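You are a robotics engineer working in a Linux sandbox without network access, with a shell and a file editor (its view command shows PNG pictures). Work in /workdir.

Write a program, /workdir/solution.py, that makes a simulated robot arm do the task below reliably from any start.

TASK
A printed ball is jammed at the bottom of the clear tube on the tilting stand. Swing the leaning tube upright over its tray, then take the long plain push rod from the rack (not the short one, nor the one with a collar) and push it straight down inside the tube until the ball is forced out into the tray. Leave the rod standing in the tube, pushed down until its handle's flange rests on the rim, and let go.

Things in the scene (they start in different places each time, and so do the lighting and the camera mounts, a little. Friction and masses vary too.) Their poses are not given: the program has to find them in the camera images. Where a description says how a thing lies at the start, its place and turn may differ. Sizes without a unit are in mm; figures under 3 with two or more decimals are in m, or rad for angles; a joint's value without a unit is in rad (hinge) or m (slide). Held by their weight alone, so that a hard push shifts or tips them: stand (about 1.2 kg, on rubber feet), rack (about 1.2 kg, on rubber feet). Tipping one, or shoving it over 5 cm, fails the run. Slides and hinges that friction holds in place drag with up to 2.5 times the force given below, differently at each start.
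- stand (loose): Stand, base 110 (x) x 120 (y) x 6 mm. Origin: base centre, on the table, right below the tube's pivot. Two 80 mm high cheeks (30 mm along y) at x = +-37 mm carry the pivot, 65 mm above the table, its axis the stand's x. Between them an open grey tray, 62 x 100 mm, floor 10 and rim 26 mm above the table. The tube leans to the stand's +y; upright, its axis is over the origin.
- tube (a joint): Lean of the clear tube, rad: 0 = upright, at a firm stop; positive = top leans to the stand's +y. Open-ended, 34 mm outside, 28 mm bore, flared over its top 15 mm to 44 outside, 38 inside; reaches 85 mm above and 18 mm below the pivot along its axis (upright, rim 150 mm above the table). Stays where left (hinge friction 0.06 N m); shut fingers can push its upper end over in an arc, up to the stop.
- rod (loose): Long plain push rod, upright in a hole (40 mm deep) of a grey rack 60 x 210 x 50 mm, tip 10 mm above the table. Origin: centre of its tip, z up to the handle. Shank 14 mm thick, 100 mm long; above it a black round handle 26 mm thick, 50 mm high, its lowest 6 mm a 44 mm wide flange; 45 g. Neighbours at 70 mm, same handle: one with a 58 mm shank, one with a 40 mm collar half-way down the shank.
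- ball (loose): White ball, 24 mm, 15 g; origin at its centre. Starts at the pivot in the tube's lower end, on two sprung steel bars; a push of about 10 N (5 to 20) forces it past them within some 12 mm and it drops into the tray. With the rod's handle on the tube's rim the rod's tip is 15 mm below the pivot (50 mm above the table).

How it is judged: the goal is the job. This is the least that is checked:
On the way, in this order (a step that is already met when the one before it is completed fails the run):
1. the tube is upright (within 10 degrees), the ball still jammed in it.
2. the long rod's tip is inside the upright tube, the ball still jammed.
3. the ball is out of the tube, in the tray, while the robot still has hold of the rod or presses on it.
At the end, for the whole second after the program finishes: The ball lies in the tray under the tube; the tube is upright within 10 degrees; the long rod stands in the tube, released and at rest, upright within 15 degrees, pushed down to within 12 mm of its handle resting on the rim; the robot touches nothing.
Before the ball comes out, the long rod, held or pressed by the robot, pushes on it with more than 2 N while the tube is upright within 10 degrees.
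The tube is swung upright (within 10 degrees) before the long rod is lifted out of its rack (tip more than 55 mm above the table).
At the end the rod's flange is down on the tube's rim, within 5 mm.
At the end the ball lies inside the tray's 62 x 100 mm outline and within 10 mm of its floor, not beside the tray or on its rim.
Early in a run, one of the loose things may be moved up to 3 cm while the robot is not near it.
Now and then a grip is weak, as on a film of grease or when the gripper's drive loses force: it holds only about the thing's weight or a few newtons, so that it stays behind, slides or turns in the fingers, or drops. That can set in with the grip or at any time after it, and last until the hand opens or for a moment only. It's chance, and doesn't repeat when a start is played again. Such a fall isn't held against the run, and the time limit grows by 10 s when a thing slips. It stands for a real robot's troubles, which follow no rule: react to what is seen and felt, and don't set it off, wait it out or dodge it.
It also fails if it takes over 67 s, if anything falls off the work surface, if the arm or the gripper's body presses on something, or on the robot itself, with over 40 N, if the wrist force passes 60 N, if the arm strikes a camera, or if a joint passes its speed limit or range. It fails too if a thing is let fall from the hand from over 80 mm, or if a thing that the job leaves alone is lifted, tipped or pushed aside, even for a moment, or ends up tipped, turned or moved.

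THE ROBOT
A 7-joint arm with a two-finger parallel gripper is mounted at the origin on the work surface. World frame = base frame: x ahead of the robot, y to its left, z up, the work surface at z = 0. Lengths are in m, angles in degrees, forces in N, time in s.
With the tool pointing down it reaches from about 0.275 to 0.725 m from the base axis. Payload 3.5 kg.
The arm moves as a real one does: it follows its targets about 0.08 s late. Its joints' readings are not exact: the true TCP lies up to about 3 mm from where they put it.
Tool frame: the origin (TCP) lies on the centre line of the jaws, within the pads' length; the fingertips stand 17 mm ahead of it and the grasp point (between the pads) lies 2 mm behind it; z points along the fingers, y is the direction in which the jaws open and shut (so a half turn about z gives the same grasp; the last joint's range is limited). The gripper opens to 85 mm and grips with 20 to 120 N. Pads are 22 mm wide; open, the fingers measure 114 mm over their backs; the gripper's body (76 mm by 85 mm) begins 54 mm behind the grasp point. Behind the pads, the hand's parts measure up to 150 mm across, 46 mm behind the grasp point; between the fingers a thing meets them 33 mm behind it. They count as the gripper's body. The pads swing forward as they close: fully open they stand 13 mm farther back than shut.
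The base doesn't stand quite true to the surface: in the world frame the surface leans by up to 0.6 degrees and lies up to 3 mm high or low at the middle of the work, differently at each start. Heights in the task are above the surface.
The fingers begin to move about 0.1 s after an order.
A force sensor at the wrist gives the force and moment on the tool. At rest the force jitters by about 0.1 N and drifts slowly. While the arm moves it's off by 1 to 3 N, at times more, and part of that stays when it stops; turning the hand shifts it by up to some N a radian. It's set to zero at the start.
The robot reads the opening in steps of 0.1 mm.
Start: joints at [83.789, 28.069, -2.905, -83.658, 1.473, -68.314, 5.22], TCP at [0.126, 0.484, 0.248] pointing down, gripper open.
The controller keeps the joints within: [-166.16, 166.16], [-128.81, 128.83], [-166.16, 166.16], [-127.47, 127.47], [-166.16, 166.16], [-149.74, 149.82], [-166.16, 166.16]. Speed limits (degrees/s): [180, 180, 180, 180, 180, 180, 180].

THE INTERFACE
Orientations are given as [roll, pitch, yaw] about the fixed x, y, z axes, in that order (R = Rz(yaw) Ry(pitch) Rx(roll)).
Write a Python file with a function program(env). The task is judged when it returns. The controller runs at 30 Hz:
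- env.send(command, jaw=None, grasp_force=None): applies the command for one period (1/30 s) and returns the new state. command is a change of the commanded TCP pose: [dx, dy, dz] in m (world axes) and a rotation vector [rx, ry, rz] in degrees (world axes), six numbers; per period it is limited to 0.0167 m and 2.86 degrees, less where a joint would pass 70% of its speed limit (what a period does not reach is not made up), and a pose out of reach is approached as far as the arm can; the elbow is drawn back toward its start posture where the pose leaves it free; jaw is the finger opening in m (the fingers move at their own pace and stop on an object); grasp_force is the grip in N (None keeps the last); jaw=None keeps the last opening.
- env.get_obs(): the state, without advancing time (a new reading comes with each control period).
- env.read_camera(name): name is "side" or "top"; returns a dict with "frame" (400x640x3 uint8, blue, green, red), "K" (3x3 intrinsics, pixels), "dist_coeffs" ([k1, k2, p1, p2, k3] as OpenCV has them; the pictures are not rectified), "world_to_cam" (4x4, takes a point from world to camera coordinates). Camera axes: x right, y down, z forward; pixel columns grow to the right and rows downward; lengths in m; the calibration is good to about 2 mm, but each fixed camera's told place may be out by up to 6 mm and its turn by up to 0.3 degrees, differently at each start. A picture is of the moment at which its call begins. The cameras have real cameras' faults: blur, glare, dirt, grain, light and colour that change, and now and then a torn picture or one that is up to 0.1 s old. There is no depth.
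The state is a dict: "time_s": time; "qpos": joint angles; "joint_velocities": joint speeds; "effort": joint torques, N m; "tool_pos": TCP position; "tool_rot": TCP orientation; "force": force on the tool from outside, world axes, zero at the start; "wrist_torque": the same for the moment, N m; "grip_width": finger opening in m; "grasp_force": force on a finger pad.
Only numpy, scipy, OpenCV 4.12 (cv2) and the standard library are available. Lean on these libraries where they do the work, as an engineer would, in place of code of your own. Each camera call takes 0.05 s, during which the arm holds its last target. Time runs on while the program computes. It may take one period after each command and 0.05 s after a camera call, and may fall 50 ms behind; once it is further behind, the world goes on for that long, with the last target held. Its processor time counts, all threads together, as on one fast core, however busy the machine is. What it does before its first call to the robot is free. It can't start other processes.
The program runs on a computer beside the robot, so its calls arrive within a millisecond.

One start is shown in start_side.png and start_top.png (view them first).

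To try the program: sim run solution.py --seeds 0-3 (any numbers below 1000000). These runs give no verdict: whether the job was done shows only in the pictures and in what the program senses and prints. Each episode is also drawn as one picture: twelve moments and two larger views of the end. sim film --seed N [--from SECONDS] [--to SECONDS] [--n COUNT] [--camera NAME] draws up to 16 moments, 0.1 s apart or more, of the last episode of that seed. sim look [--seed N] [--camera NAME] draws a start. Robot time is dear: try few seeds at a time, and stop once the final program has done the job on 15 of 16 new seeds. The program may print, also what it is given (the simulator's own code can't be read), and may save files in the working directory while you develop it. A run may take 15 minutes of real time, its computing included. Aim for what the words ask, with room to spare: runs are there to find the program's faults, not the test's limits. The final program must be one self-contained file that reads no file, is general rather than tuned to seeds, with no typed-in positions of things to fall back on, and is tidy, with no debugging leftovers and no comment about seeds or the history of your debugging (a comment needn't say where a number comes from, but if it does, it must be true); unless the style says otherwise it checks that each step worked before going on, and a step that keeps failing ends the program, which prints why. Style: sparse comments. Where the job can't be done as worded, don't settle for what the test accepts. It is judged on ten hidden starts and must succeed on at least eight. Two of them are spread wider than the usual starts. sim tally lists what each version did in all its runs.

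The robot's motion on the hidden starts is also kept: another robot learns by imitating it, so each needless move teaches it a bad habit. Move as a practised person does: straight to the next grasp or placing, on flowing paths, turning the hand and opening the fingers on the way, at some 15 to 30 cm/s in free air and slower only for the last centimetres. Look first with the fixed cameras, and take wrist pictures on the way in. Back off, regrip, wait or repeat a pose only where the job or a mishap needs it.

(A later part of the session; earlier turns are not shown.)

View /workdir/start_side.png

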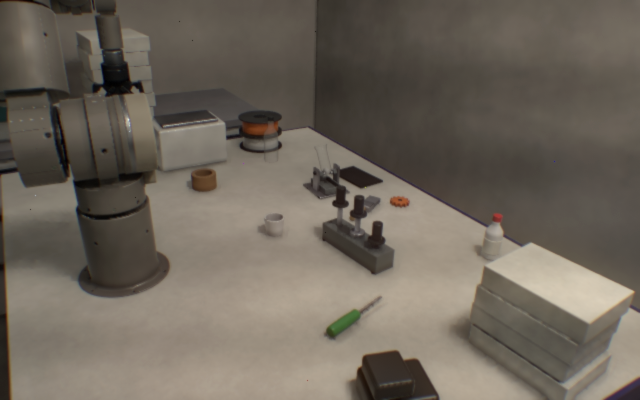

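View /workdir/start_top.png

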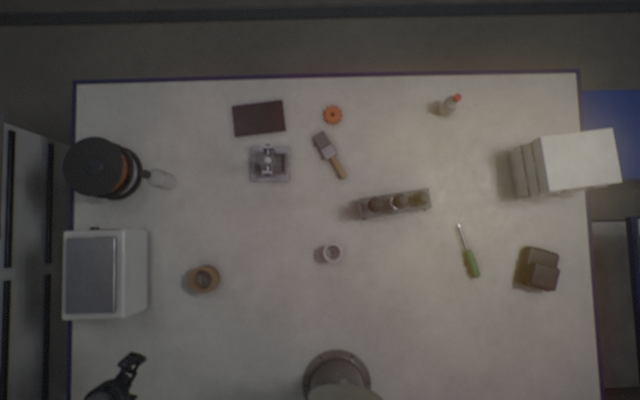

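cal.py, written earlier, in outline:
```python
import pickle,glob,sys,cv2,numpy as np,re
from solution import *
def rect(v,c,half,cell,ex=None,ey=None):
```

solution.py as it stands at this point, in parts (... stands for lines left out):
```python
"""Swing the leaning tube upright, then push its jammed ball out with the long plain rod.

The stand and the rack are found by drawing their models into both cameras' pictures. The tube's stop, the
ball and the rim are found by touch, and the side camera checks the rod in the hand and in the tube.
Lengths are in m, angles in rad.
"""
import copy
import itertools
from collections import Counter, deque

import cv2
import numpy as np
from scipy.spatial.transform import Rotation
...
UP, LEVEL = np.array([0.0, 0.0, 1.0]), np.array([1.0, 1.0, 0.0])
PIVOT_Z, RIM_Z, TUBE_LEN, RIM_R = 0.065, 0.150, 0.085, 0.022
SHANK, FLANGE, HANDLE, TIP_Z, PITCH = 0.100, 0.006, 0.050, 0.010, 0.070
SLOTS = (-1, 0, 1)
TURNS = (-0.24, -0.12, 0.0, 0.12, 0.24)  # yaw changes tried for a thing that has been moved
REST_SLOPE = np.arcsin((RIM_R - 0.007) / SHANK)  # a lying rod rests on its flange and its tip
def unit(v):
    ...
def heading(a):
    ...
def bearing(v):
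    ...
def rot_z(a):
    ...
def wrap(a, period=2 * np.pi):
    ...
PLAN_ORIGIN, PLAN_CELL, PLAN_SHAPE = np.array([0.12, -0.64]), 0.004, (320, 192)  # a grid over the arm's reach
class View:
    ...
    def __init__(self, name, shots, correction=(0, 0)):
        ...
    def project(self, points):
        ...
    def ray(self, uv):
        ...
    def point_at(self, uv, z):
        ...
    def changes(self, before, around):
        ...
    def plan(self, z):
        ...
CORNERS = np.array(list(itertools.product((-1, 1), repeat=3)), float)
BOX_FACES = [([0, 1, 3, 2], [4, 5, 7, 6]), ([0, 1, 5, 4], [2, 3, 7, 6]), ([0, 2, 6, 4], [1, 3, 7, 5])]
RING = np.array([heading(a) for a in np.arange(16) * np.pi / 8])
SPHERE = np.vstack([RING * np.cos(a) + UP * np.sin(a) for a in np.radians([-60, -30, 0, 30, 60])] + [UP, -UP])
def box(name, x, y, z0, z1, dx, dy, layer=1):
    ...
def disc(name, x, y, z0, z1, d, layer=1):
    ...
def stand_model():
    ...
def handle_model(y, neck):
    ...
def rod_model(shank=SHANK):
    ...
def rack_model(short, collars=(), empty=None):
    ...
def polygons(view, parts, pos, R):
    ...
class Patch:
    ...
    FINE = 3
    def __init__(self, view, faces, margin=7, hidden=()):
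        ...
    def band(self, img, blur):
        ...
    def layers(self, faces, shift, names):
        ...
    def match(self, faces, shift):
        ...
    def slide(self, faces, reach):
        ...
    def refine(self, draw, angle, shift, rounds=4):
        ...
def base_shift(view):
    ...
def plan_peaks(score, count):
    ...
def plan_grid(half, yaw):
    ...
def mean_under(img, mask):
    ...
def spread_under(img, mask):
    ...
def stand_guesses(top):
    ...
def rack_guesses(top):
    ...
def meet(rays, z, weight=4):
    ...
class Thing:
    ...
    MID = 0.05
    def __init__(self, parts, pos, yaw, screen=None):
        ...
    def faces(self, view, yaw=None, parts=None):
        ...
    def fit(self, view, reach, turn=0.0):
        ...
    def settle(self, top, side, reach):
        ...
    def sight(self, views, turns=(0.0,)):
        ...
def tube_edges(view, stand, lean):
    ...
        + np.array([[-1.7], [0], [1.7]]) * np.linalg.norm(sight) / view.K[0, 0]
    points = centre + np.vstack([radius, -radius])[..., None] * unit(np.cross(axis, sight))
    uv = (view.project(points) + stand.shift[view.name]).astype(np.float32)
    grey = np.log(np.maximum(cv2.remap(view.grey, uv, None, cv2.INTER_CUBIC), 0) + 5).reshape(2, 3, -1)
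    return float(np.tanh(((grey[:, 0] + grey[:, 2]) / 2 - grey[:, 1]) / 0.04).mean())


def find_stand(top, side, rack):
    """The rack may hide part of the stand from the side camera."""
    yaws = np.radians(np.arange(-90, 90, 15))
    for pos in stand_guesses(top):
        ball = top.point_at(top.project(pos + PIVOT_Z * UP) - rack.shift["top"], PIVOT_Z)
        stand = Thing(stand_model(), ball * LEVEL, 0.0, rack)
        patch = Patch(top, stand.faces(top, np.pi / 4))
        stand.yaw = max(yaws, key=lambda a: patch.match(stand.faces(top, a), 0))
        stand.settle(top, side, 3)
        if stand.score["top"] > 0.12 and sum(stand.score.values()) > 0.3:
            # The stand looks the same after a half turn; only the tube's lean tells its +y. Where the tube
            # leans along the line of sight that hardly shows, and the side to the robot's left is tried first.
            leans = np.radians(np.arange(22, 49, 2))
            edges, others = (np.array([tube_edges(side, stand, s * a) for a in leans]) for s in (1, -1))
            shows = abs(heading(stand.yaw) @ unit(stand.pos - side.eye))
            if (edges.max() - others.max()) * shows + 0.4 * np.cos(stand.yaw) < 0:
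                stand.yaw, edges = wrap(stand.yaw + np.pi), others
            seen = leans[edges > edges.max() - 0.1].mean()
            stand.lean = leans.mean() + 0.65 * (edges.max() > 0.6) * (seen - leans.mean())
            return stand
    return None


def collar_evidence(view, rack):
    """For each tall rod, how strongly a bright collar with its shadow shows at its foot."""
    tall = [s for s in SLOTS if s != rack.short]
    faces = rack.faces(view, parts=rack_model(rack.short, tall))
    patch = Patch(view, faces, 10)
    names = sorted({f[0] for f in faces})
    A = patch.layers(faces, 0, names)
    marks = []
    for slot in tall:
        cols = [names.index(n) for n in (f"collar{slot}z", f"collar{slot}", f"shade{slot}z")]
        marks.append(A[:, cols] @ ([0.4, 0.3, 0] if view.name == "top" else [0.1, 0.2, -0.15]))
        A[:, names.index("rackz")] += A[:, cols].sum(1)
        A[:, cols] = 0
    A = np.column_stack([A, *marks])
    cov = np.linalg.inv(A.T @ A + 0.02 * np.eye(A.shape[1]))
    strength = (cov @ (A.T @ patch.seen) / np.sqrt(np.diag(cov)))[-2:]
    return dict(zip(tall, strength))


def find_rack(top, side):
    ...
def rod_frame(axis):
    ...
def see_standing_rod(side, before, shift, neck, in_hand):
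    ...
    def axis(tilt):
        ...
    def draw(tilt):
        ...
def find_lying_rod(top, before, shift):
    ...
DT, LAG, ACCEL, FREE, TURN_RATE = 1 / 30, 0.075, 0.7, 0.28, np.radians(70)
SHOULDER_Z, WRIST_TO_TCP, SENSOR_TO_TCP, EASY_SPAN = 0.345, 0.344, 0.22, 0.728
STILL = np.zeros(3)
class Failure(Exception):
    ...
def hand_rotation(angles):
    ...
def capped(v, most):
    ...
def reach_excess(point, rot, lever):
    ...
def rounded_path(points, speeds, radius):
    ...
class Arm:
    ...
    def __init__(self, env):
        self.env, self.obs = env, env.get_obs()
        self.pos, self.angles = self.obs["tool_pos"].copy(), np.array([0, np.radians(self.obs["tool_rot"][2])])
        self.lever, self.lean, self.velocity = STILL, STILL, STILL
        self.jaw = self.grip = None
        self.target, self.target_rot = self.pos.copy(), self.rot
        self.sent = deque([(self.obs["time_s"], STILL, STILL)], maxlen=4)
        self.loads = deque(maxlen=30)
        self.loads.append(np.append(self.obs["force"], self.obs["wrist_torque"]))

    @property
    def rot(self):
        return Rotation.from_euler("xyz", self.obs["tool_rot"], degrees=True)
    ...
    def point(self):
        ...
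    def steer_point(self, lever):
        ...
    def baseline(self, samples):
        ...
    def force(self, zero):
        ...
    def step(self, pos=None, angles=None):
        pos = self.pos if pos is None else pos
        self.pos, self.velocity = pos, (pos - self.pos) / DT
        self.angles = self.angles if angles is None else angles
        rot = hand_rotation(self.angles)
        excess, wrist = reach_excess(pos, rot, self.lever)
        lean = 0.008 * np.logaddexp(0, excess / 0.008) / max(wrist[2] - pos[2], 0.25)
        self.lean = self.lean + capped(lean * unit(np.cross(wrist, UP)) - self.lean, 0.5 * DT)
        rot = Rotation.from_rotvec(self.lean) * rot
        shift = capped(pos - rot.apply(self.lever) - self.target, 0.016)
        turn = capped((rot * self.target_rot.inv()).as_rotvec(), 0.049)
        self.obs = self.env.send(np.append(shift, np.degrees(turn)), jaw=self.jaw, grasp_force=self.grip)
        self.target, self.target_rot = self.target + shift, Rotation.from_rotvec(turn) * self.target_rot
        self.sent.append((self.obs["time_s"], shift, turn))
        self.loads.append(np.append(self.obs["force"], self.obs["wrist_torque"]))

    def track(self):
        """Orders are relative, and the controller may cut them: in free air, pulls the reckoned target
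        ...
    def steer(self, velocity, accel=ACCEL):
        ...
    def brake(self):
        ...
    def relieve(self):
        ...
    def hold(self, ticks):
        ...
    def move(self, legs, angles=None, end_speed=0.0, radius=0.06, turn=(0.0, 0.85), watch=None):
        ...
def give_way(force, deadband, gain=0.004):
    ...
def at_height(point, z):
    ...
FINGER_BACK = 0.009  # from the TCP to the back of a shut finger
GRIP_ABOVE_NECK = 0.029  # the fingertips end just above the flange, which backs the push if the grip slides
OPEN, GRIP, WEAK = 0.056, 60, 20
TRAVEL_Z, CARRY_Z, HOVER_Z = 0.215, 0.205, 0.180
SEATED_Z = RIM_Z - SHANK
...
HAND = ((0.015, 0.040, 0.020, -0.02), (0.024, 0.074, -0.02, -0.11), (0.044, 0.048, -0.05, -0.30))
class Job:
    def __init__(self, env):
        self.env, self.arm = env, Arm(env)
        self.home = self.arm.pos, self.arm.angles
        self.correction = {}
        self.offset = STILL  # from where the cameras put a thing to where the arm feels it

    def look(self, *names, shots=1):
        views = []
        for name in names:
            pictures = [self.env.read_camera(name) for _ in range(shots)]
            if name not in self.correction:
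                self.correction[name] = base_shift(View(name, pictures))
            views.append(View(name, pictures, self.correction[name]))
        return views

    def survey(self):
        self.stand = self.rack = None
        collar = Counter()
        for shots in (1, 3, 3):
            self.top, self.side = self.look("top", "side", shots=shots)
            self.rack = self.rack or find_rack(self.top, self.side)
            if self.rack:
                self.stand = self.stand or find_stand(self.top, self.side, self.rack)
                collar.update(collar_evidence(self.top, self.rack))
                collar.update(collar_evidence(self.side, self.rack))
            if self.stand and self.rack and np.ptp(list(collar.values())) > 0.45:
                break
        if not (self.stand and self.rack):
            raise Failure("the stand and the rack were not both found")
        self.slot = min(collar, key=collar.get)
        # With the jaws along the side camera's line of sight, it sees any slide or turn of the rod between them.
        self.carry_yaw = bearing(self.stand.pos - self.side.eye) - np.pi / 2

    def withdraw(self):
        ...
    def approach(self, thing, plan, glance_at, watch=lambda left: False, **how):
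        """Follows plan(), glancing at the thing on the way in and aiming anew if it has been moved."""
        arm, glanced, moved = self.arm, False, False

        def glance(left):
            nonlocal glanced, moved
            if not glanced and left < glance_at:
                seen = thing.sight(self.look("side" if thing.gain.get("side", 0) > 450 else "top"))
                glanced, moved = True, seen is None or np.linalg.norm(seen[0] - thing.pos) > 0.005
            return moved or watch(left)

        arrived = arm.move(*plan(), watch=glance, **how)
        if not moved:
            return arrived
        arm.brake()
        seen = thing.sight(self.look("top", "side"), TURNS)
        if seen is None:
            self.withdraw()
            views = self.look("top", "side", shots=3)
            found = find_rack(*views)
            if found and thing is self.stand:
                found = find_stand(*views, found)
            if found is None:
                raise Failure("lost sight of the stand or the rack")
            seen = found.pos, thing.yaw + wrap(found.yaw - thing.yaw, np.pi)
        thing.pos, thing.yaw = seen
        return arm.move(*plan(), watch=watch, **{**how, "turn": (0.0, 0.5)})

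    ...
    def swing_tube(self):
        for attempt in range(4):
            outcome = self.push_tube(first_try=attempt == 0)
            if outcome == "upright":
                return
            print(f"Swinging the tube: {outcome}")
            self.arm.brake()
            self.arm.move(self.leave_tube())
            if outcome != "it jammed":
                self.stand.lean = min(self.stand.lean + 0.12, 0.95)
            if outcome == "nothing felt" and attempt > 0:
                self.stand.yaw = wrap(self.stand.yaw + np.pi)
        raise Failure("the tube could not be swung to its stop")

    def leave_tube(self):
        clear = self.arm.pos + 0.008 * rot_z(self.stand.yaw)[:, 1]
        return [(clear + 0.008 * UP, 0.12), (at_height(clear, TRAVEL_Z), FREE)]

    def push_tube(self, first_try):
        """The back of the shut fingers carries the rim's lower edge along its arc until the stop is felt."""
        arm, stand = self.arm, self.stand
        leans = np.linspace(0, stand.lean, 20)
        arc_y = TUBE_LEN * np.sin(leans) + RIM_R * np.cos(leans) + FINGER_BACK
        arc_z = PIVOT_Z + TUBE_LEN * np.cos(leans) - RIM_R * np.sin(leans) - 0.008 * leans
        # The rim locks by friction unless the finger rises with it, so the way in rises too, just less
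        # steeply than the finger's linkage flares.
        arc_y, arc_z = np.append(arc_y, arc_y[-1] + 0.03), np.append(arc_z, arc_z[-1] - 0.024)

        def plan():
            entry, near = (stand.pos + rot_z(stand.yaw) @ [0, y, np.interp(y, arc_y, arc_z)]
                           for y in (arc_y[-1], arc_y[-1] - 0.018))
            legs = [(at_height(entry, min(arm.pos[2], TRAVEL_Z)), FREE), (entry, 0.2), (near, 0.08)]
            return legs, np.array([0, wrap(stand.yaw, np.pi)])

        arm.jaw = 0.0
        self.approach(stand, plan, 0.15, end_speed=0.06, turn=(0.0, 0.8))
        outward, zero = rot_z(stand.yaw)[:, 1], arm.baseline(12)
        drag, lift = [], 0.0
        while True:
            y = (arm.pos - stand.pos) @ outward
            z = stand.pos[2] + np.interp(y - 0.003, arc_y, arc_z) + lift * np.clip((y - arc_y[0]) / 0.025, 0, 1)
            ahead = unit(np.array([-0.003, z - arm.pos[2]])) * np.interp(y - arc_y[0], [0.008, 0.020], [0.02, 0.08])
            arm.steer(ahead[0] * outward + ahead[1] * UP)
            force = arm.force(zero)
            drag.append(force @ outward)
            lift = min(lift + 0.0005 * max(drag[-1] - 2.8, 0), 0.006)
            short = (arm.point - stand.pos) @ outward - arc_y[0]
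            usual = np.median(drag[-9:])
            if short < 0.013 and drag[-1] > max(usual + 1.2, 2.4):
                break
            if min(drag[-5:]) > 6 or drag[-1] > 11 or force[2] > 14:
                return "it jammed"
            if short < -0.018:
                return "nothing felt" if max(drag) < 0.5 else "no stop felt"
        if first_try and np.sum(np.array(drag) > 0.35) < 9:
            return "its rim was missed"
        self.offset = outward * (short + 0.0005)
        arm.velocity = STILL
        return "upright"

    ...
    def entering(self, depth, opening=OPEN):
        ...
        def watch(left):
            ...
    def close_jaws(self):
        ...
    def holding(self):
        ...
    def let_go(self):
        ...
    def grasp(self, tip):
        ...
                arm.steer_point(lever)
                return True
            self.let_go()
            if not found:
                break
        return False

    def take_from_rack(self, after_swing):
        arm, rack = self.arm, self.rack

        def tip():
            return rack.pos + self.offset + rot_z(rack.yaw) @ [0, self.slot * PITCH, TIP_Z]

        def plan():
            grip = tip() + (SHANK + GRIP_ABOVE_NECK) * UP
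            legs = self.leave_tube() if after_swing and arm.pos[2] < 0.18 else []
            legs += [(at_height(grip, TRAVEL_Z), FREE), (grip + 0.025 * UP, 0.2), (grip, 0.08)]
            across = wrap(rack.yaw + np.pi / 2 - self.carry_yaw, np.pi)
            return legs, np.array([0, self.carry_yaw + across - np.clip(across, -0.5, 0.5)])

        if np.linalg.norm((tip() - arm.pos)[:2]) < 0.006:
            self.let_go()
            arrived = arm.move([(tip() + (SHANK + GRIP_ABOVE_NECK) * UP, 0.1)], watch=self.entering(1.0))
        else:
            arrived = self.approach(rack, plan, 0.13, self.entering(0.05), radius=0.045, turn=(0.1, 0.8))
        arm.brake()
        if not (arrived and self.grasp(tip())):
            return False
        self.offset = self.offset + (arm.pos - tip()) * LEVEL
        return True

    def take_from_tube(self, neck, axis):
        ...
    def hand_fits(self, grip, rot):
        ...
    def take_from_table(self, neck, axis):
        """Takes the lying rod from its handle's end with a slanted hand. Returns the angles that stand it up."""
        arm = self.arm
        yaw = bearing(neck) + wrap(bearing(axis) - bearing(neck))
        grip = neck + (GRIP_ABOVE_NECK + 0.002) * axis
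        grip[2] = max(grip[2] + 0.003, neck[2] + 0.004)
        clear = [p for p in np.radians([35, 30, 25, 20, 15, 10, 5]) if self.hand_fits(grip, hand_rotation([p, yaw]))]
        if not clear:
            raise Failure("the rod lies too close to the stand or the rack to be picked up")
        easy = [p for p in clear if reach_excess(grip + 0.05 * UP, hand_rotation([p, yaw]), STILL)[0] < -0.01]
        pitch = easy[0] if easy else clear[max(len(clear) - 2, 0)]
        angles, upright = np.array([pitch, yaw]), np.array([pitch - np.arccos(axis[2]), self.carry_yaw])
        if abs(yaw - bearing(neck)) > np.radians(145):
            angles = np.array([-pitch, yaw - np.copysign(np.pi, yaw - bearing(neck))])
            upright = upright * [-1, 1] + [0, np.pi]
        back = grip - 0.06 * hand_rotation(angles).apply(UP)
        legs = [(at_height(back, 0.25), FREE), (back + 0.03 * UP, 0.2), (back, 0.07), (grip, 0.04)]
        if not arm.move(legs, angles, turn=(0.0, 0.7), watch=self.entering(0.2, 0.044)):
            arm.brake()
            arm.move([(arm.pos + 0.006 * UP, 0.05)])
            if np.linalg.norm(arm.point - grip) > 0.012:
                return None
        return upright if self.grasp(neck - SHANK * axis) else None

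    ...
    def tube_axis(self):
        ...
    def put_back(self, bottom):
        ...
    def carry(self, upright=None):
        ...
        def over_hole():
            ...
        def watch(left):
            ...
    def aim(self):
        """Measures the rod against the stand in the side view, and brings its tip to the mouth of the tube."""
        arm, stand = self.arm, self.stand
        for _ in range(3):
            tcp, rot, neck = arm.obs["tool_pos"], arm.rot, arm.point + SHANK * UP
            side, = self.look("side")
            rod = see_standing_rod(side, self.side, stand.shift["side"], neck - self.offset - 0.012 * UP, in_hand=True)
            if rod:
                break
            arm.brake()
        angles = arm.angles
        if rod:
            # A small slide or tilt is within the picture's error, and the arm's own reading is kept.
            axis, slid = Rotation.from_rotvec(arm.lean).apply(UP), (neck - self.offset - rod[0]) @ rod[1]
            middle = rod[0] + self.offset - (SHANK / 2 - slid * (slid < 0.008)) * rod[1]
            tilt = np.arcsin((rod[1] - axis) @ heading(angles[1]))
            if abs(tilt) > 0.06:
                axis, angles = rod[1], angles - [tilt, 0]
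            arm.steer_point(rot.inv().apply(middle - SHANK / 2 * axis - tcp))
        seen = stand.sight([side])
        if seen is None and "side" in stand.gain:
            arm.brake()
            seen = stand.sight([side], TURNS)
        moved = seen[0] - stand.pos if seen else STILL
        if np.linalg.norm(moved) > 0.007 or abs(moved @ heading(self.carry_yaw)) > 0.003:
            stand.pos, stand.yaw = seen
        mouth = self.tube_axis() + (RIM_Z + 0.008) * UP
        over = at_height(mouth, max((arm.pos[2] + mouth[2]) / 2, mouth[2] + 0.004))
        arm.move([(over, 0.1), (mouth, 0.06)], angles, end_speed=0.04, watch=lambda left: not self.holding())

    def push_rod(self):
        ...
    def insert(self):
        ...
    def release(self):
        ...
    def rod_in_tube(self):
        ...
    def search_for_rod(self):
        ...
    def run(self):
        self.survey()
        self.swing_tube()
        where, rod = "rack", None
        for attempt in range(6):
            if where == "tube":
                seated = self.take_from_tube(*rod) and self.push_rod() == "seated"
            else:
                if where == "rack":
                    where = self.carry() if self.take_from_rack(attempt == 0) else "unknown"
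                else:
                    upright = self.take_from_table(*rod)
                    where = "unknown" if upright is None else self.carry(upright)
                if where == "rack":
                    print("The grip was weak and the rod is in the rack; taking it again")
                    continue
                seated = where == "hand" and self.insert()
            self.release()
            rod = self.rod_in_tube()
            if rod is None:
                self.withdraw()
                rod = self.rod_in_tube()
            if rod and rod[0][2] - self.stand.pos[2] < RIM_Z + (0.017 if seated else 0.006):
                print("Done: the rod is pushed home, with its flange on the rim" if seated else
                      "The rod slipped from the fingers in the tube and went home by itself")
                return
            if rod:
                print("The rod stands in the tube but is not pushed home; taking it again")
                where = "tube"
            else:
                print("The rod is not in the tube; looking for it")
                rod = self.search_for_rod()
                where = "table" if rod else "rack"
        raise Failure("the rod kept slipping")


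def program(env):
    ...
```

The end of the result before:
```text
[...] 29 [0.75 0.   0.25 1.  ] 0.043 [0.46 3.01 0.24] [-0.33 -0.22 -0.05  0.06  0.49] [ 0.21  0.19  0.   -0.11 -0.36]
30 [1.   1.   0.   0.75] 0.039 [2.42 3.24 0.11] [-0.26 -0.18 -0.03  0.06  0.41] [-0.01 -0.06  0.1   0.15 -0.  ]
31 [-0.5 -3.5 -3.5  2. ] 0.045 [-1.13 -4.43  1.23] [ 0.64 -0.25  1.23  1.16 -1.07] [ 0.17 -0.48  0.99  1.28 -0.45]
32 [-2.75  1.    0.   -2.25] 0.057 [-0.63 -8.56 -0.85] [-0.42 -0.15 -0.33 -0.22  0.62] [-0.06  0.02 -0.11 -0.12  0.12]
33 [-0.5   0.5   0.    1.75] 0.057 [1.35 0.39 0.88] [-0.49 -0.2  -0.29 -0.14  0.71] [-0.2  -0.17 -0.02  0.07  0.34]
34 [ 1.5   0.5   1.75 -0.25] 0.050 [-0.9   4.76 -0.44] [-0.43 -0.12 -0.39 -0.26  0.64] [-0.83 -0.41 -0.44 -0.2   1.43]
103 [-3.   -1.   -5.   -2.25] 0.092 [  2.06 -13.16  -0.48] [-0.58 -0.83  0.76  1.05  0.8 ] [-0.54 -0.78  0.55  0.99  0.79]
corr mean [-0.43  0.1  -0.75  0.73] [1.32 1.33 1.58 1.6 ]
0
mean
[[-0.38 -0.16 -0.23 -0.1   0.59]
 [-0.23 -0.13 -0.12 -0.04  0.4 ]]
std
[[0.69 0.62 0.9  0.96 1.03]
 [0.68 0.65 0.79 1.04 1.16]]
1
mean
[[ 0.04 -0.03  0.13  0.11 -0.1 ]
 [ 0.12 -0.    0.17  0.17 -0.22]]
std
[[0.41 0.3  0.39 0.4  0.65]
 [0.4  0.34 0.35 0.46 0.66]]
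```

```bash
cd /workdir && cat > cal5.py <<'E'
from cal import *
import time
seeds=sorted(D)
for s in seeds:
    sh=D[s]; c=[base_shift(View(a,[r])) for a,o,r in sh[:2]]
    top,side=[View(a,[r],cc) for (a,o,r),cc in zip(sh[:2],c)]; rack=find_rack(top,side); out=[]
    for pos in stand_guesses(top):
        ball = top.point_at(top.project(pos + PIVOT_Z * UP) - rack.shift["top"], PIVOT_Z)
        stand = Thing(stand_model(), ball * LEVEL, 0.0, rack)
        patch = Patch(top, stand.faces(top, np.pi / 4))
        stand.yaw = max(np.radians(np.arange(-90, 90, 15)), key=lambda a: patch.match(stand.faces(top, a), 0))
        stand.settle(top, side, 3)
        out.append('(%4.0f %4.0f) %.2f %.2f %4.0f'%(*stand.pos[:2]*1e3,stand.score['top'],stand.score['side'],stand.gain['top']))
    print(s,' | '.join(out),'| rack %.2f %.2f'%(rack.score['top'],rack.score['side']))
d=pickle.load(open('data/s0.pkl','rb')); print(type(d),len(d))
E
python3 cal5.py
```

```text
0 ( 551   60) 0.40 0.47  282 | ( 374  361) 0.24 0.22  207 | ( 371  -25) 0.24 0.14  142 | ( 685  -67) 0.12 0.09  136 | rack 0.40 0.31
1 ( 565  126) 0.33 0.38  359 | ( 599 -259) 0.22 0.26   62 | ( 564 -567) 0.11 0.02   59 | ( 307  386) 0.34 0.18  175 | rack 0.58 0.41
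2 ( 460  249) 0.29 0.46  507 | ( 350  336) 0.14 0.13  217 | ( 408  -23) 0.24 0.22  172 | ( 683   12) 0.15 0.09  161 | rack 0.59 0.28
3 ( 411  182) 0.30 0.33  429 | ( 366  -20) 0.18 0.14  132 | ( 359  299) 0.13 0.05  154 | ( 448 -258) 0.13 0.04   51 | rack 0.46 0.31
4 ( 549  176) 0.45 0.47  585 | ( 344  332) 0.22 0.10  121 | ( 662 -194) 0.12 0.07   41 | ( 588  169) 0.19 0.08  245 | rack 0.40 0.36
5 ( 647   80) 0.39 0.33  472 | ( 352  329) 0.23 0.16  188 | ( 421  -38) 0.21 0.11  121 | ( 474  617) 0.08 0.05  193 | rack 0.49 0.22
6 ( 523  139) 0.36 0.46  409 | ( 341  322) 0.22 0.15  191 | ( 639  -40) 0.12 0.04   95 | ( 500 -187) 0.11 0.12   44 | rack 0.35 0.44
8 ( 452  176) 0.36 0.49  393 | ( 643  -47) 0.13 0.10  112 | ( 475  616) 0.15 0.05  169 | ( 396   13) 0.18 0.12  166 | rack 0.36 0.48
9 ( 573  174) 0.35 0.42  403 | ( 367  336) 0.26 0.15  250 | ( 422  -43) 0.24 0.08  161 | ( 666  -13) 0.14 0.04  133 | rack 0.38 0.34
11 ( 508  116) 0.40 0.56  408 | ( 383  329) 0.17 0.08  114 | ( 396    7) 0.21 0.06  124 | ( 470  614) 0.18 0.04  130 | rack 0.39 0.35
12 ( 569  279) 0.53 0.47 1175 | ( 679   10) 0.13 0.03  130 | ( 341 -339) 0.15 0.08  124 | ( 337  394) 0.17 0.15   95 | rack 0.25 0.38
14 ( 663  261) 0.33 0.58  468 | ( 638    7) 0.11 0.03  104 | ( 369  -21) 0.21 0.12  105 | ( 555 -275) 0.05 0.05   30 | rack 0.38 0.38
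16 ( 643   80) 0.37 0.26  496 | ( 731  -79) 0.11 0.07  152 | ( 405   10) 0.19 0.16  180 | ( 340  369) 0.22 0.16  154 | rack 0.28 0.23
17 ( 566  257) 0.34 0.50  491 | ( 347  324) 0.26 0.22  254 | ( 395   -7) 0.29 0.10  184 | ( 474  634) 0.12 0.06  262 | rack 0.61 0.42
18 ( 520  284) 0.38 0.53  436 | ( 647  -40) 0.12 0.04  101 | ( 367  321) 0.18 0.26  127 | ( 604 -250) 0.25 0.06   83 | rack 0.43 0.39
19 ( 456  134) 0.40 0.48  578 | ( 363  -14) 0.20 0.09  190 | ( 655   -7) 0.20 0.08  162 | ( 368 -579) 0.09 0.02  142 | rack 0.66 0.47
20 ( 448  140) 0.38 0.47  425 | ( 428  -11) 0.19 0.09  133 | ( 473  622) 0.17 0.04  161 | ( 776  -21) 0.14 0.07  125 | rack 0.36 0.38
21 ( 339  395) 0.19 0.13  160 | ( 650  182) 0.40 0.49  887 | ( 677  -43) 0.15 0.04  125 | ( 354    6) 0.28 0.09  168 | rack 0.48 0.22
22 ( 523   44) 0.36 0.42  356 | ( 329  321) 0.16 0.12  149 | ( 701   24) 0.12 0.12  144 | ( 345  -43) 0.19 0.16  134 | rack 0.45 0.26
23 ( 503  183) 0.44 0.38  646 | ( 699  -31) 0.11 0.05  124 | ( 393   27) 0.17 0.07  133 | ( 491  176) 0.12 0.38  182 | rack 0.37 0.34
24 ( 565  117) 0.42 0.36  738 | ( 310  307) 0.23 0.14  252 | ( 417    7) 0.23 0.19  196 | ( 636  454) 0.10 0.09   70 | rack 0.53 0.24
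25 ( 572  162) 0.34 0.50  447 | ( 347  -11) 0.21 0.06  138 | ( 641  -18) 0.13 0.04  155 | ( 298  345) 0.19 0.08  142 | rack 0.28 0.41
26 ( 548  117) 0.39 0.47  421 | ( 344  359) 0.21 0.18  132 | ( 393   20) 0.13 0.04   77 | ( 335 -422) 0.07 0.08   50 | rack 0.47 0.38
27 ( 548  250) 0.35 0.57  410 | ( 393   38) 0.24 0.08  159 | ( 653   -6) 0.13 0.07  166 | ( 542 -285) 0.06 0.04   28 | rack 0.44 0.30
28 ( 565  128) 0.28 0.44  529 | ( 351  349) 0.19 0.16  135 | ( 652   26) 0.08 0.02  130 | ( 387   -9) 0.19 0.05  132 | rack 0.31 0.38
29 ( 476  188) 0.37 0.45  571 | ( 302  318) 0.22 0.23  191 | ( 359   18) 0.16 0.12  114 | ( 515  156) 0.11 0.14  157 | rack 0.45 0.40
30 ( 450  136) 0.35 0.48  469 | ( 658  -25) 0.19 0.05  210 | ( 362 -578) 0.10 0.12  124 | ( 320 -366) 0.13 0.11  121 | rack 0.26 0.40
31 ( 651   84) 0.30 0.31  375 | ( 725  -49) 0.06 0.06   82 | ( 473  618) 0.15 0.05  164 | ( 584 -240) 0.13 0.16   54 | rack 0.36 0.33
32 ( 487  200) 0.41 0.39  712 | ( 374  341) 0.21 0.26  164 | ( 370   -4) 0.28 0.14  124 | ( 529  192) 0.11 0.05  175 | rack 0.57 0.39
33 ( 633  250) 0.44 0.56  589 | ( 669  -13) 0.14 0.05  115 | ( 319  392) 0.27 0.08  135 | ( 425 -257) 0.12 0.15   53 | rack 0.41 0.44
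34 ( 384  244) 0.40 0.31  669 | ( 349   24) 0.19 0.04  135 | ( 526 -176) 0.13 0.07   42 | ( 562 -568) 0.10 0.03  125 | rack 0.40 0.39
103 ( 565  100) 0.33 0.43  323 | ( 391  337) 0.20 0.14  157 | ( 687  -25) 0.10 0.06   79 | ( 467  618) 0.15 0.06  170 | rack 0.50 0.29
<class 'dict'> 3
```

```bash
cd /workdir && cat > cal6.py <<'E'
from cal import *
seeds=sorted(D)
for s in seeds:
    sh=D[s]; c={a:base_shift(View(a,[r])) for a,o,r in sh[:2]}
    top,side=[View(a,[r],c[a]) for a,o,r in sh[:2]]; out=[]
    for pos, yaw in rack_guesses(top):
        rack = Thing(rack_model(None), pos, yaw)
        rack.settle(top, side, 8)
        scores = dict.fromkeys(SLOTS, 0.0)
        for view in (top, side):
            patch = Patch(view, rack.faces(view), 12)
            for slot in SLOTS:
                scores[slot] += patch.match(rack.faces(view, parts=rack_model(slot)), 0)
        rack.parts = rack_model(max(scores, key=scores.get))
        rack.settle(top, side, 8)
        out.append('(%4.0f %4.0f) %.2f %.2f %4.0f'%(*rack.pos[:2]*1e3,rack.score['top'],rack.score['side'],rack.gain['top']))
    print(s,' | '.join(out))
log=pickle.load(open('runs/h103.pkl','rb'))[0]
for l in log[::6]:
    o=l[2]
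    if o['time_s']>20: print('%.1f'%o['time_s'],o['qpos'].round(),(o['tool_pos']*1e3).round(),o['tool_rot'].round())
E
python3 cal6.py
```

```text
0 ( 521 -222) 0.40 0.31  562 | ( 386  340) 0.05 0.02   55 | ( 721  -62) 0.07 0.02   83 | ( 363  507) 0.11 0.04   82
1 ( 582 -218) 0.58 0.41  668 | ( 429 -401) 0.08 0.02   58 | ( 362  338) 0.07 0.03   42 | ( 665    7) 0.12 0.03  165
2 ( 571 -161) 0.59 0.28 1054 | ( 712    6) 0.07 0.01  104 | ( 384 -379) 0.11 0.02   90 | ( 402  -62) 0.02 0.05   17
3 ( 463 -209) 0.46 0.31  745 | ( 718    6) 0.16 0.02  174 | ( 329  273) 0.04 0.03   76 | ( 394  345) 0.05 0.03   53
4 ( 653 -188) 0.40 0.36  587 | ( 424 -373) 0.11 0.02   66 | ( 754    2) 0.06 0.01   77 | ( 327  314) 0.04 0.03   24
5 ( 449 -243) 0.49 0.22  651 | ( 369  272) 0.10 0.01   79 | ( 402  514) 0.33 0.01  322 | ( 340  362) 0.05 0.02   61
6 ( 519 -228) 0.35 0.44  611 | ( 699    6) 0.07 0.04   92 | ( 624  -38) 0.06 0.04   61 | ( 408 -358) 0.03 0.02   43
8 ( 439 -224) 0.36 0.48  549 | ( 601  -47) 0.11 0.01  103 | ( 473  187) 0.04 0.02   51 | ( 279  354) 0.04 0.03   24
9 ( 533 -287) 0.38 0.34  578 | ( 726   10) 0.08 0.02  119 | ( 388  293) 0.10 0.02  100 | ( 631  -21) 0.09 0.02   95
11 ( 650 -217) 0.39 0.35  499 | ( 420  345) 0.05 0.02   35 | ( 738    1) 0.14 0.01  102 | ( 806   20) 0.07 0.01   98
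12 ( 461 -118) 0.25 0.38  530 | ( 646   -3) 0.05 0.03   71 | ( 353  346) 0.12 0.03   65 | ( 396 -382) 0.22 0.01  189
14 ( 671   23) 0.14 0.03  165 | ( 570 -281) 0.38 0.38  734 | ( 331  370) 0.09 0.03   46 | ( 376 -347) 0.04 0.04   37
16 ( 554  -89) 0.28 0.23  546 | ( 372 -374) 0.23 0.01  218 | ( 340  327) 0.10 0.05   67 | ( 347  393) 0.06 0.04   57
17 ( 471 -211) 0.61 0.42  863 | ( 633  -57) 0.13 0.04  112 | ( 354  308) 0.05 0.01   49 | ( 335  372) 0.07 0.03   82
18 ( 595 -280) 0.43 0.39  697 | ( 702  -24) 0.10 0.04  119 | ( 616  -51) 0.12 0.05  101 | ( 358 -406) 0.13 0.03   92
19 ( 496 -131) 0.66 0.47  895 | ( 700  -18) 0.12 0.05  141 | ( 361  439) 0.07 0.04   54 | ( 650  -23) 0.07 0.01   86
20 ( 559 -165) 0.36 0.38  627 | ( 789   -2) 0.05 0.05   99 | ( 403  389) 0.06 0.02   39 | ( 457  199) 0.08 0.03  105
21 ( 531 -266) 0.48 0.22  878 | ( 639  -42) 0.15 0.01  122 | ( 721  -37) 0.14 0.01  163 | ( 375  573) 0.14 0.02  196
22 ( 552 -153) 0.45 0.26  843 | ( 769  -33) 0.06 0.01   71 | ( 362  333) 0.08 0.02   75 | ( 425 -418) 0.17 0.01  117
23 ( 520 -170) 0.37 0.34  624 | ( 766   -1) 0.11 0.06  146 | ( 278  405) 0.05 0.05   33 | ( 429 -442) 0.09 0.01   49
24 ( 492 -128) 0.53 0.24  990 | ( 711    7) 0.08 0.03  120 | ( 304  267) 0.11 0.13  121 | ( 365 -355) 0.14 0.01  128
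25 ( 358 -325) 0.28 0.41  539 | ( 688    6) 0.10 0.03  142 | ( 623  -34) 0.04 0.01   48 | ( 274  351) 0.09 0.06   73
26 ( 544 -195) 0.47 0.38  699 | ( 705   -5) 0.10 0.02   96 | ( 383 -368) 0.08 0.01   58 | ( 361  308) 0.10 0.00   67
27 ( 574 -241) 0.44 0.30  764 | ( 659    9) 0.16 0.03  219 | ( 253  314) 0.06 0.04   36 | ( 594  -20) 0.06 0.04   83
28 ( 619 -177) 0.31 0.38  525 | ( 575 -121) 0.10 0.08  185 | ( 713   23) 0.14 0.02  208 | ( 400 -352) 0.08 0.04   63
29 ( 396 -247) 0.45 0.40  825 | ( 711  -20) 0.10 0.03  121 | ( 648  -57) 0.11 0.04  124 | ( 285  272) 0.05 0.09   44
30 ( 450 -242) 0.26 0.40  474 | ( 696  -27) 0.15 0.02  197 | ( 384  348) 0.07 0.01   43 | ( 439   99) 0.06 0.04   95
31 ( 544 -196) 0.36 0.33  681 | ( 391 -402) 0.07 0.01   56 | ( 778  -17) 0.04 0.04   64 | ( 632  118) 0.02 0.03   22
32 ( 646 -173) 0.57 0.39  946 | ( 657 -242) 0.30 0.15  394 | ( 339  522) 0.22 0.02  171 | ( 459  147) 0.03 0.08   50
33 ( 432 -199) 0.41 0.44  676 | ( 704    4) 0.12 0.03  128 | ( 630  -19) 0.11 0.05   97 | ( 351  565) 0.08 0.04  233
34 ( 534 -179) 0.40 0.39  795 | ( 695   -3) 0.08 0.04  127 | ( 372 -365) 0.11 0.03  100 | ( 371  292) 0.13 0.04  280
103 ( 520 -183) 0.50 0.29  586 | ( 736    5) 0.13 0.04  152 | ( 346  568) 0.10 0.05  163 | ( 360 -389) 0.14 0.03  108
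20.1 [  3.  64.  13. -34.  -7. -85.  30.] [705.  45. 124.] [-177.    3.  -20.]
20.3 [  3.  65.  13. -34.  -8. -84.  30.] [705.  45. 105.] [-177.    4.  -20.]
20.5 [  2.  66.  14. -35.  -9. -83.  30.] [705.  45.  92.] [-178.    4.  -20.]
20.7 [  2.  66.  15. -35.  -9. -82.  30.] [703.  46.  80.] [-178.    4.  -20.]
20.9 [  2.  67.  15. -36. -10. -82.  30.] [702.  47.  70.] [-178.    5.  -20.]
21.1 [  2.  68.  16. -36. -10. -81.  31.] [700.  47.  60.] [-178.    5.  -20.]
21.3 [  2.  68.  16. -36. -11. -81.  31.] [699.  48.  51.] [-178.    5.  -20.]
21.5 [  2.  69.  17. -37. -11. -80.  31.] [697.  48.  42.] [-178.    6.  -20.]
21.7 [  1.  69.  17. -37. -12. -80.  31.] [696.  49.  34.] [-178.    6.  -20.]
21.9 [  1.  69.  18. -37. -12. -79.  31.] [695.  49.  29.] [-178.    6.  -20.]
22.1 [  1.  69.  18. -38. -13. -79.  32.] [695.  49.  28.] [-178.    6.  -20.]
22.3 [  1.  69.  18. -38. -13. -79.  32.] [695.  48.  32.] [-178.    6.  -20.]
22.5 [  1.  66.  19. -38. -13. -82.  32.] [694.  48.  63.] [-178.    6.  -20.]
22.7 [  1.  63.  19. -37. -13. -85.  32.] [695.  50. 111.] [-178.    5.  -20.]
22.9 [  1.  59.  20. -36. -12. -89.  32.] [695.  49. 165.] [-178.    4.  -20.]
23.1 [  2.  54.  16. -41. -11. -85.  34.] [695.  46. 197.] [-178.    0.  -21.]
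23.3 [  9.  45.   6. -57. -10. -70.  39.] [685.  50. 232.] [-180.  -10.  -23.]
23.5 [ 22.  37.  -8. -76. -14. -50.  48.] [665.  56. 271.] [-180.  -24.  -25.]
23.7 [ 41.  36. -26. -90. -23. -32.  66.] [642.  65. 301.] [-179.  -38.  -27.]
23.9 [  63.   50.  -51. -100.  -26.  -15.   86.] [615.  77. 322.] [-179.  -51.  -29.]
24.1 [  77.   73.  -68. -107.  -17.   -4.   98.] [584.  99. 332.] [-180.  -65.  -29.]
24.3 [  81.   87.  -71. -109.   -9.   -2.  102.] [566. 116. 308.] [176. -71. -26.]
24.6 [  81.   94.  -73. -109.   -3.   -0.  104.] [566. 107. 313.] [-174.  -75.  -36.]
24.8 [  83.  113.  -77. -109.    5.   -1.  110.] [557. 116. 293.] [167. -86. -18.]
25.0 [  83.  115.  -77. -108.    7.   -1.  110.] [556. 116. 289.] [178. -87. -28.]
25.2 [  83.  116.  -77. -108.    8.   -2.  111.] [555. 116. 285.] [-178.  -87.  -32.]
25.4 [  84.  117.  -76. -108.    8.   -2.  111.] [555. 115. 275.] [176. -87. -26.]
25.6 [  84.  118.  -76. -107.    9.   -3.  112.] [555. 115. 262.] [175. -87. -25.]
25.8 [  85.  121.  -75. -106.   10.   -3.  113.] [555. 115. 244.] [173. -87. -24.]
26.0 [  85.  123.  -74. -105.   11.   -4.  115.] [555. 115. 226.] [174. -87. -24.]
26.2 [  85.  124.  -74. -105.   11.   -5.  116.] [555. 115. 213.] [174. -87. -24.]
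26.4 [  86.  124.  -73. -104.   10.   -5.  117.] [555. 115. 208.] [176. -87. -26.]
26.6 [  86.  125.  -73. -104.   10.   -6.  118.] [554. 114. 203.] [174. -87. -25.]
26.8 [  86.  126.  -73. -104.    9.   -6.  119.] [554. 113. 201.] [174. -88. -25.]
27.0 [  86.  126.  -73. -104.    9.   -6.  120.] [553. 113. 197.] [175. -88. -25.]
27.2 [  86.  126.  -72. -104.    8.   -6.  121.] [554. 114. 193.] [176. -87. -27.]
```

```bash
cd /workdir && cat > cal7.py <<'E'
from cal import *
leans=np.radians(np.arange(-3,64,3))
for f in sorted(glob.glob('runs/[cefgh]*.pkl')):
    log,sh=pickle.load(open(f,'rb')); c={a:base_shift(View(a,[r])) for a,o,r in sh[:2]}
    V=[View(a,[r],c[a]) for a,o,r in sh[:2]]; R=find_rack(*V); S=find_stand(*V,R)
    if 'c21' in f: continue
    out=[]
    for a,o,r in [sh[1]]+[x for x in sh if x[0]=='side' and x[1]['time_s']>3 and .04<x[1]['grip_width']][:1]:
        v=View(a,[r],c[a]); e=np.array([tube_edges(v,S,l) for l in leans])
        out.append('t=%.1f up %.2f lean %.2f @%2.0f'%(o['time_s'],e[leans<.11].max(),e[leans>.25].max(),np.degrees(leans[e.argmax()])))
    # swing trace
    t=[l[2] for l in log]; out_=rot_z(S.yaw)[:,1]
    y=np.array([(o['tool_pos']-S.pos)@out_-.031 for o in t]); z=np.array([o['tool_pos'][2] for o in t])
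    M=np.array([o['wrist_torque'] for o in t])/.22; F=np.c_[-M[:,1],M[:,0]]@out_[:2]; Fz=np.array([o['force'][2] for o in t])
    i0=np.argmax(z<.135); i1=i0+np.argmax(np.array([o['tool_pos'][2] for o in t[i0:]])>.158)
    k=i0+np.argmin(y[i0:i1]); F=F-np.median(F[i0-10:i0]); rel=(y-y[k])*1e3; idx=np.arange(i0,k)
    print(f[5:-4],'yaw %3.0f'%np.degrees(S.yaw),' | '.join(out),'| stop %.1f'%(y[k]*1e3),'drag',np.array([np.median(F[idx[(rel[idx]>a)&(rel[idx]<=a+8)]]) for a in(3,11,19,27)]),'Fz %.1f'%(Fz[k-3:k+1].max()-np.median(Fz[i0-10:i0])))
E
python3 cal7.py 2>/dev/null
```

```text
c12 yaw -28 t=0.1 up 0.37 lean 0.48 @63 | t=6.5 up 0.43 lean 0.62 @63 | stop 4.1 drag [1.29 1.14 1.26 1.35] Fz -0.7
```

```bash
cd /workdir && sed -i "s/^    if 'c21' in f: continue/    if 'c21' in f or S is None: continue/; s/(y\[i0:i1\])/(y[i0:i0+90])/" cal7.py; python3 cal7.py 2>&1 | grep -v -i -E 'warn|ret = |return _'
```

```text
c12 yaw -28 t=0.1 up 0.37 lean 0.48 @63 | t=6.5 up 0.43 lean 0.62 @63 | stop -242.3 drag [-0.07  0.09   nan  0.08] Fz 1.9
Traceback (most recent call last):
  File "/workdir/cal7.py", line 14, in <module>
    M=np.array([o['wrist_torque'] for o in t])/.22; F=np.c_[-M[:,1],M[:,0]]@out_[:2]; Fz=np.array([o['force'][2] for o in t])
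                                                             ~^^^^^
IndexError: too many indices for array: array is 1-dimensional, but 2 were indexed
```

```bash
cd /workdir && sed -i "s/if 'c21' in f or S is None/if 'c21' in f or S is None or len(log)<200/; s/(y\[i0:i0+90\])/(y[i0:i1])/" cal7.py; python3 cal7.py 2>&1 | grep -v -i -E 'warn|ret = |return _'
```

```text
c12 yaw -28 t=0.1 up 0.37 lean 0.48 @63 | t=6.5 up 0.43 lean 0.62 @63 | stop 4.1 drag [1.29 1.14 1.26 1.35] Fz -0.7
c17 yaw   9 t=0.1 up 0.30 lean 0.69 @27 | t=6.2 up 0.63 lean 0.20 @ 0 | stop -1.9 drag [2.19 2.28 1.8  1.53] Fz 3.2
c18 yaw -19 t=0.1 up 0.14 lean 0.75 @57 | t=7.8 up 0.75 lean 0.38 @-3 | stop -2.9 drag [1.07 0.97 0.59 0.79] Fz -0.1
c19 yaw -16 t=0.1 up 0.04 lean 0.90 @33 | t=5.9 up 0.84 lean 0.52 @ 3 | stop 0.7 drag [0.92 0.78 0.96 1.02] Fz 2.1
c20 yaw -10 t=0.1 up -0.36 lean 0.90 @33 | t=5.2 up 0.93 lean -0.02 @ 3 | stop -0.8 drag [0.88 0.99 1.05 0.97] Fz -2.6
c22 yaw   8 t=0.1 up -0.03 lean 0.62 @30 | t=7.5 up -0.09 lean 0.17 @39 | stop 39.5 drag [6.04 0.01 0.16  nan] Fz 5.8
c4 yaw -16 t=0.1 up 0.19 lean 0.81 @33 | t=6.2 up 0.76 lean -0.02 @-3 | stop 2.0 drag [1.2  1.14 1.32 1.26] Fz -3.7
c5 yaw -23 t=0.1 up 0.32 lean 0.22 @ 0 | t=6.4 up -0.40 lean 0.00 @63 | stop 1.2 drag [1.23 1.08 1.27 1.57] Fz -2.8
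e16 yaw   4 t=0.1 up -0.13 lean 0.70 @36 | t=5.5 up 0.48 lean 0.27 @ 0 | stop 0.7 drag [0.88 1.   1.06 1.05] Fz -2.7
e18 yaw -19 t=0.1 up 0.14 lean 0.75 @57 | t=7.3 up 0.72 lean 0.41 @ 0 | stop 0.4 drag [1.07 1.36 2.16 3.  ] Fz -1.0
e20 yaw -10 t=0.1 up -0.36 lean 0.90 @33 | t=5.5 up 0.94 lean -0.02 @ 3 | stop -0.6 drag [0.88 1.03 1.06 1.02] Fz -3.1
e22 yaw   8 t=0.1 up -0.03 lean 0.62 @30 | t=5.9 up 0.66 lean 0.17 @-3 | stop 4.0 drag [0.76 0.74 0.83 0.98] Fz -1.8
e23 yaw -10 t=0.1 up -0.28 lean 0.76 @36 | t=5.6 up 0.75 lean -0.04 @ 0 | stop 2.4 drag [1.22 1.34 1.36 1.47] Fz -1.9
e24 yaw  13 t=0.1 up 0.04 lean 0.81 @36 | t=6.2 up 0.82 lean 0.12 @ 0 | stop -1.6 drag [1.34 1.22 1.61 1.97] Fz 2.3
e25 yaw   6 t=0.1 up -0.11 lean 0.78 @24 | t=6.6 up 0.54 lean 0.15 @-3 | stop 0.9 drag [1.01 1.06 1.1  1.14] Fz -2.4
e26 yaw -11 t=0.1 up -0.21 lean 0.92 @39 | t=6.0 up 0.71 lean -0.04 @-3 | stop 3.5 drag [0.79 0.81 0.91 0.92] Fz -1.3
e27 yaw -21 t=0.1 up 0.01 lean 0.82 @45 | t=7.0 up 0.76 lean 0.72 @ 6 | stop -4.2 drag [1.32 1.25 1.34 1.35] Fz -0.7
e28 yaw -35 t=0.1 up 0.59 lean 0.87 @21 | t=6.4 up 0.83 lean 0.62 @ 0 | stop -3.3 drag [0.82 0.71 0.89 0.96] Fz -1.0
f29 yaw   0 t=0.1 up -0.23 lean 0.85 @24 | t=5.8 up 0.76 lean 0.00 @ 0 | stop 1.5 drag [1.07 1.16 1.15 1.27] Fz -1.8
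f30 yaw   4 t=0.1 up -0.14 lean 0.95 @39 | t=5.9 up 0.90 lean 0.04 @ 0 | stop 2.3 drag [1.13 1.23 1.32 1.33] Fz -3.3
f31 yaw -27 t=0.1 up 0.12 lean 0.43 @30 | t=6.6 up -0.14 lean -0.01 @30 | stop 0.9 drag [1.38 1.23 1.19 1.56] Fz 2.6
f32 yaw -28 t=0.1 up 0.67 lean 0.95 @36 | t=6.8 up 0.89 lean 0.82 @ 3 | stop 1.8 drag [1.22 1.64 1.91 1.87] Fz 0.5
f33 yaw -21 t=0.1 up 0.15 lean 0.90 @33 | t=7.1 up 0.43 lean 0.06 @ 0 | stop 3.0 drag [1.83 1.84 1.88 1.96] Fz -1.8
f34 yaw  13 t=0.1 up -0.22 lean 0.80 @33 | t=5.5 up 0.60 lean 0.01 @-3 | stop 1.5 drag [0.87 1.05 1.06 1.  ] Fz -3.4
f8 yaw  -3 t=0.1 up -0.27 lean 0.96 @39 | t=6.1 up 0.91 lean -0.04 @-3 | stop 3.0 drag [1.11 1.23 1.3  1.3 ] Fz -2.5
g29 yaw   0 t=0.1 up -0.23 lean 0.85 @24 | t=5.8 up 0.72 lean 0.01 @ 0 | stop 1.9 drag [1.09 1.15 1.18 1.24] Fz -2.0
g31 yaw -27 t=0.1 up 0.12 lean 0.43 @30 | t=6.5 up -0.09 lean -0.03 @33 | stop 0.9 drag [1.33 1.22 1.46 1.75] Fz 2.8
g34 yaw  13 t=0.1 up -0.22 lean 0.80 @33 | t=5.5 up 0.61 lean 0.01 @-3 | stop 1.9 drag [0.87 1.04 1.05 1.09] Fz -3.1
h103 yaw   4 t=0.1 up -0.05 lean 0.80 @39 | t=6.2 up -0.06 lean 0.74 @33 | stop 11.4 drag [1.43 0.1  0.13 0.2 ] Fz 7.6
```

```bash
cd /workdir && python3 - <<'E'
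s=open('solution.py').read()
def rep(a,b):
    global s
    assert s.count(a)==1,a
    s=s.replace(a,b)
i,j=s.index('def find_stand('),s.index('def collar_evidence')
s=s[:i]+'''def find_stand(top, side, rack, least_merit=0.7):
    """The rack may hide part of the stand from the side camera."""
    yaws = np.radians(np.arange(-90, 90, 15))
    fits = []
    for pos in stand_guesses(top):
        ball = top.point_at(top.project(pos + PIVOT_Z * UP) - rack.shift["top"], PIVOT_Z)
        stand = Thing(stand_model(), ball * LEVEL, 0.0, rack)
        patch = Patch(top, stand.faces(top, np.pi / 4))
        stand.yaw = max(yaws, key=lambda a: patch.match(stand.faces(top, a), 0))
        stand.settle(top, side, 3)
        fits.append((sum(stand.score.values()) + stand.gain["top"] / 1500, stand))
        if fits[-1][0] > 0.8:
            break
    merit, stand = max(fits, key=lambda fit: fit[0], default=(0, None))
    if merit < least_merit:
        return None
    # The stand looks the same after a half turn; only the tube's lean tells its +y. Where the tube
    # leans along the line of sight that hardly shows, and the side to the robot's left is tried first.
    leans = np.radians(np.arange(22, 49, 2))
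    edges, others = (np.array([tube_edges(side, stand, s * a) for a in leans]) for s in (1, -1))
    shows = abs(heading(stand.yaw) @ unit(stand.pos - side.eye))
    if (edges.max() - others.max()) * shows + 0.4 * np.cos(stand.yaw) < 0:
        stand.yaw, edges = wrap(stand.yaw + np.pi), others
    seen = leans[edges > edges.max() - 0.1].mean()
    stand.lean = leans.mean() + 0.65 * (edges.max() > 0.6) * (seen - leans.mean())
    return stand


'''+s[j:]
rep('''        for shots in (1, 3, 3):
            self.top, self.side = self.look''','''        for shots, least_merit in ((1, 0.75), (3, 0.68), (3, 0.5)):
            self.top, self.side = self.look''')
rep("find_stand(self.top, self.side, self.rack)","find_stand(self.top, self.side, self.rack, least_merit)")
rep("        self.correction = {}\n","        self.correction, self.latest = {}, {}\n")
rep('''        views = []
        for name in names:
''','''        for name in names:
''')
rep('''            views.append(View(name, pictures, self.correction[name]))
        return views
''','''            self.latest[name] = View(name, pictures, self.correction[name])
        return [self.latest[name] for name in names]
''')
rep('''            if outcome == "upright":
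                return
''','''            if outcome == "upright":
                self.latest.clear()
                return
''')
rep('''    def leave_tube(self):''','''    def tube_leans(self):
        """Whether a side picture taken since the swing clearly shows the tube leaning; if so, notes how far."""
        if "side" not in self.latest:
            return False
        leans = np.radians(np.arange(-3, 64, 3))
        edges = np.array([tube_edges(self.latest["side"], self.stand, a) for a in leans])
        if edges[leans > 0.25].max() < max(0.5, edges[leans < 0.11].max() + 0.4):
            return False
        print("The tube is seen to lean; swinging it again")
        self.stand.lean = leans[edges.argmax()]
        return True

    def leave_tube(self):''')
rep('''        drag, lift = [], 0.0
''','''        drag, shorts, lift = [], [], 0.0
''')
rep('''            usual = np.median(drag[-9:])
''','''            shorts.append(short)
            usual = np.median(drag[-9:])
''')
rep('''        if first_try and np.sum(np.array(drag) > 0.35) < 9:
            return "its rim was missed"
''','''        hinge = [f for f, earlier in zip(drag, shorts) if 0.011 < earlier - short < 0.025]
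        if first_try and np.median(hinge) < 0.35:
            return "its rim was missed"
''')
rep('''        arm.brake()
        if not (arrived and self.grasp(tip())):
''','''        arm.brake()
        if check_tube and self.tube_leans():
            arm.move([(at_height(arm.pos, TRAVEL_Z), FREE)])
            self.swing_tube()
            return self.take_from_rack(check_tube=False)
        if not (arrived and self.grasp(tip())):
''')
rep("def take_from_rack(self, after_swing):","def take_from_rack(self, check_tube):")
rep('''            legs = self.leave_tube() if after_swing and arm.pos[2] < 0.18 else []
            legs += [(at_height(grip, TRAVEL_Z), FREE), (grip + 0.025 * UP, 0.2), (grip, 0.08)]
''','''            legs = self.leave_tube() + [(at_height(grip, TRAVEL_Z), FREE), (grip + 0.025 * UP, 0.2), (grip, 0.08)]
''')
rep('''    def leave_tube(self):
        clear =''','''    def leave_tube(self):
        """The legs that take the fingers off the rim, if they are low at the stand."""
        if self.arm.pos[2] > 0.18 or np.linalg.norm((self.arm.pos - self.stand.pos)[:2]) > 0.14:
            return []
        clear =''')
rep('''        legs = [(at_height(back, 0.25), FREE), (back + 0.03 * UP, 0.2), (back, 0.07), (grip, 0.04)]
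''','''        legs = self.leave_tube() + [(at_height(back, 0.25), FREE), (back + 0.03 * UP, 0.2), (back, 0.07), (grip, 0.04)]
''')
rep('''        angles, upright = np.array([pitch, yaw]), np.array([pitch - np.arccos(axis[2]), self.carry_yaw])
''','''        # Slanted across the arm rather than along it, the wrist stays bent and the elbow up.
        angles = np.array([pitch, yaw])
        upright = np.array([pitch - np.arccos(axis[2]), bearing(self.stand.pos) - np.radians(72)])
''')
rep('''            tilt = np.arcsin((rod[1] - axis) @ heading(angles[1]))
''','''            tilt = np.arcsin((rod[1] - axis) @ heading(self.carry_yaw)) / np.cos(angles[1] - self.carry_yaw)
''')
rep('''                rod = self.search_for_rod()
                where = "table" if rod else "rack"
''','''                rod = self.search_for_rod()
                where = "table" if rod else "rack"
                if self.tube_leans():
                    self.swing_tube()
''')
rep('''        self.loads.append(np.append(self.obs["force"], self.obs["wrist_torque"]))

    def track''','''        self.loads.append(np.append(self.obs["force"], self.obs["wrist_torque"]))
        if abs(self.obs["qpos"][1]) > 110:
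            raise Failure("the elbow is coming too near the table")

    def track''')
rep('''The stand and the rack are found by drawing their models into both cameras' pictures. The tube's stop, the
ball and the rim are found by touch, and the side camera checks the rod in the hand and in the tube.
''','''Both cameras are first trued on the robot's base; the stand and the rack are then found by drawing their models
into the pictures. The tube's stop, the ball and the rim are found by touch, and the side camera checks the
tube's lean and the rod in the hand and in the tube.
''')
open('solution.py','w').write(s)
E
awk 'length>120' solution.py; python3 - <<'E'
import pickle,numpy as np,sys
sys.path.insert(0,'/workdir')
from solution import *
d=pickle.load(open('/workdir/data/s0.pkl','rb')); print({k:type(v) for k,v in d.items()})
for i in range(16):
    d=pickle.load(open(f'/workdir/data/s{i}.pkl','rb'))
    print(i,[(n,len(d[n]),np.ptp([base_shift(View(n,[r])) for r in d[n]],axis=0)) for n in('top','side')])
E
```

```text
{'obs': <class 'dict'>, 'side': <class 'list'>, 'top': <class 'list'>}
0 [('top', 6, array([0.25, 0.25])), ('side', 6, array([0., 0.]))]
1 [('top', 6, array([0.  , 0.25])), ('side', 6, array([0., 0.]))]
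2 [('top', 6, array([0.  , 0.25])), ('side', 6, array([0., 0.]))]
3 [('top', 6, array([0.  , 0.25])), ('side', 6, array([0.  , 0.25]))]
4 [('top', 6, array([0.25, 0.25])), ('side', 6, array([0.25, 0.25]))]
5 [('top', 6, array([0.25, 0.  ])), ('side', 6, array([0., 0.]))]
6 [('top', 6, array([0.25, 0.5 ])), ('side', 6, array([0., 0.]))]
7 [('top', 6, array([0.25, 0.25])), ('side', 6, array([0.25, 0.25]))]
8 [('top', 6, array([0.  , 0.25])), ('side', 6, array([0., 0.]))]
9 [('top', 6, array([0.5 , 0.25])), ('side', 6, array([0., 0.]))]
10 [('top', 6, array([0., 0.])), ('side', 6, array([0., 0.]))]
11 [('top', 6, array([0.25, 0.25])), ('side', 6, array([0., 0.]))]
12 [('top', 6, array([0.  , 0.25])), ('side', 6, array([0., 0.]))]
13 [('top', 6, array([0.25, 0.25])), ('side', 6, array([0., 0.]))]
14 [('top', 6, array([0., 0.])), ('side', 6, array([0.25, 0.25]))]
15 [('top', 6, array([0., 0.])), ('side', 6, array([0.25, 0.75]))]
```

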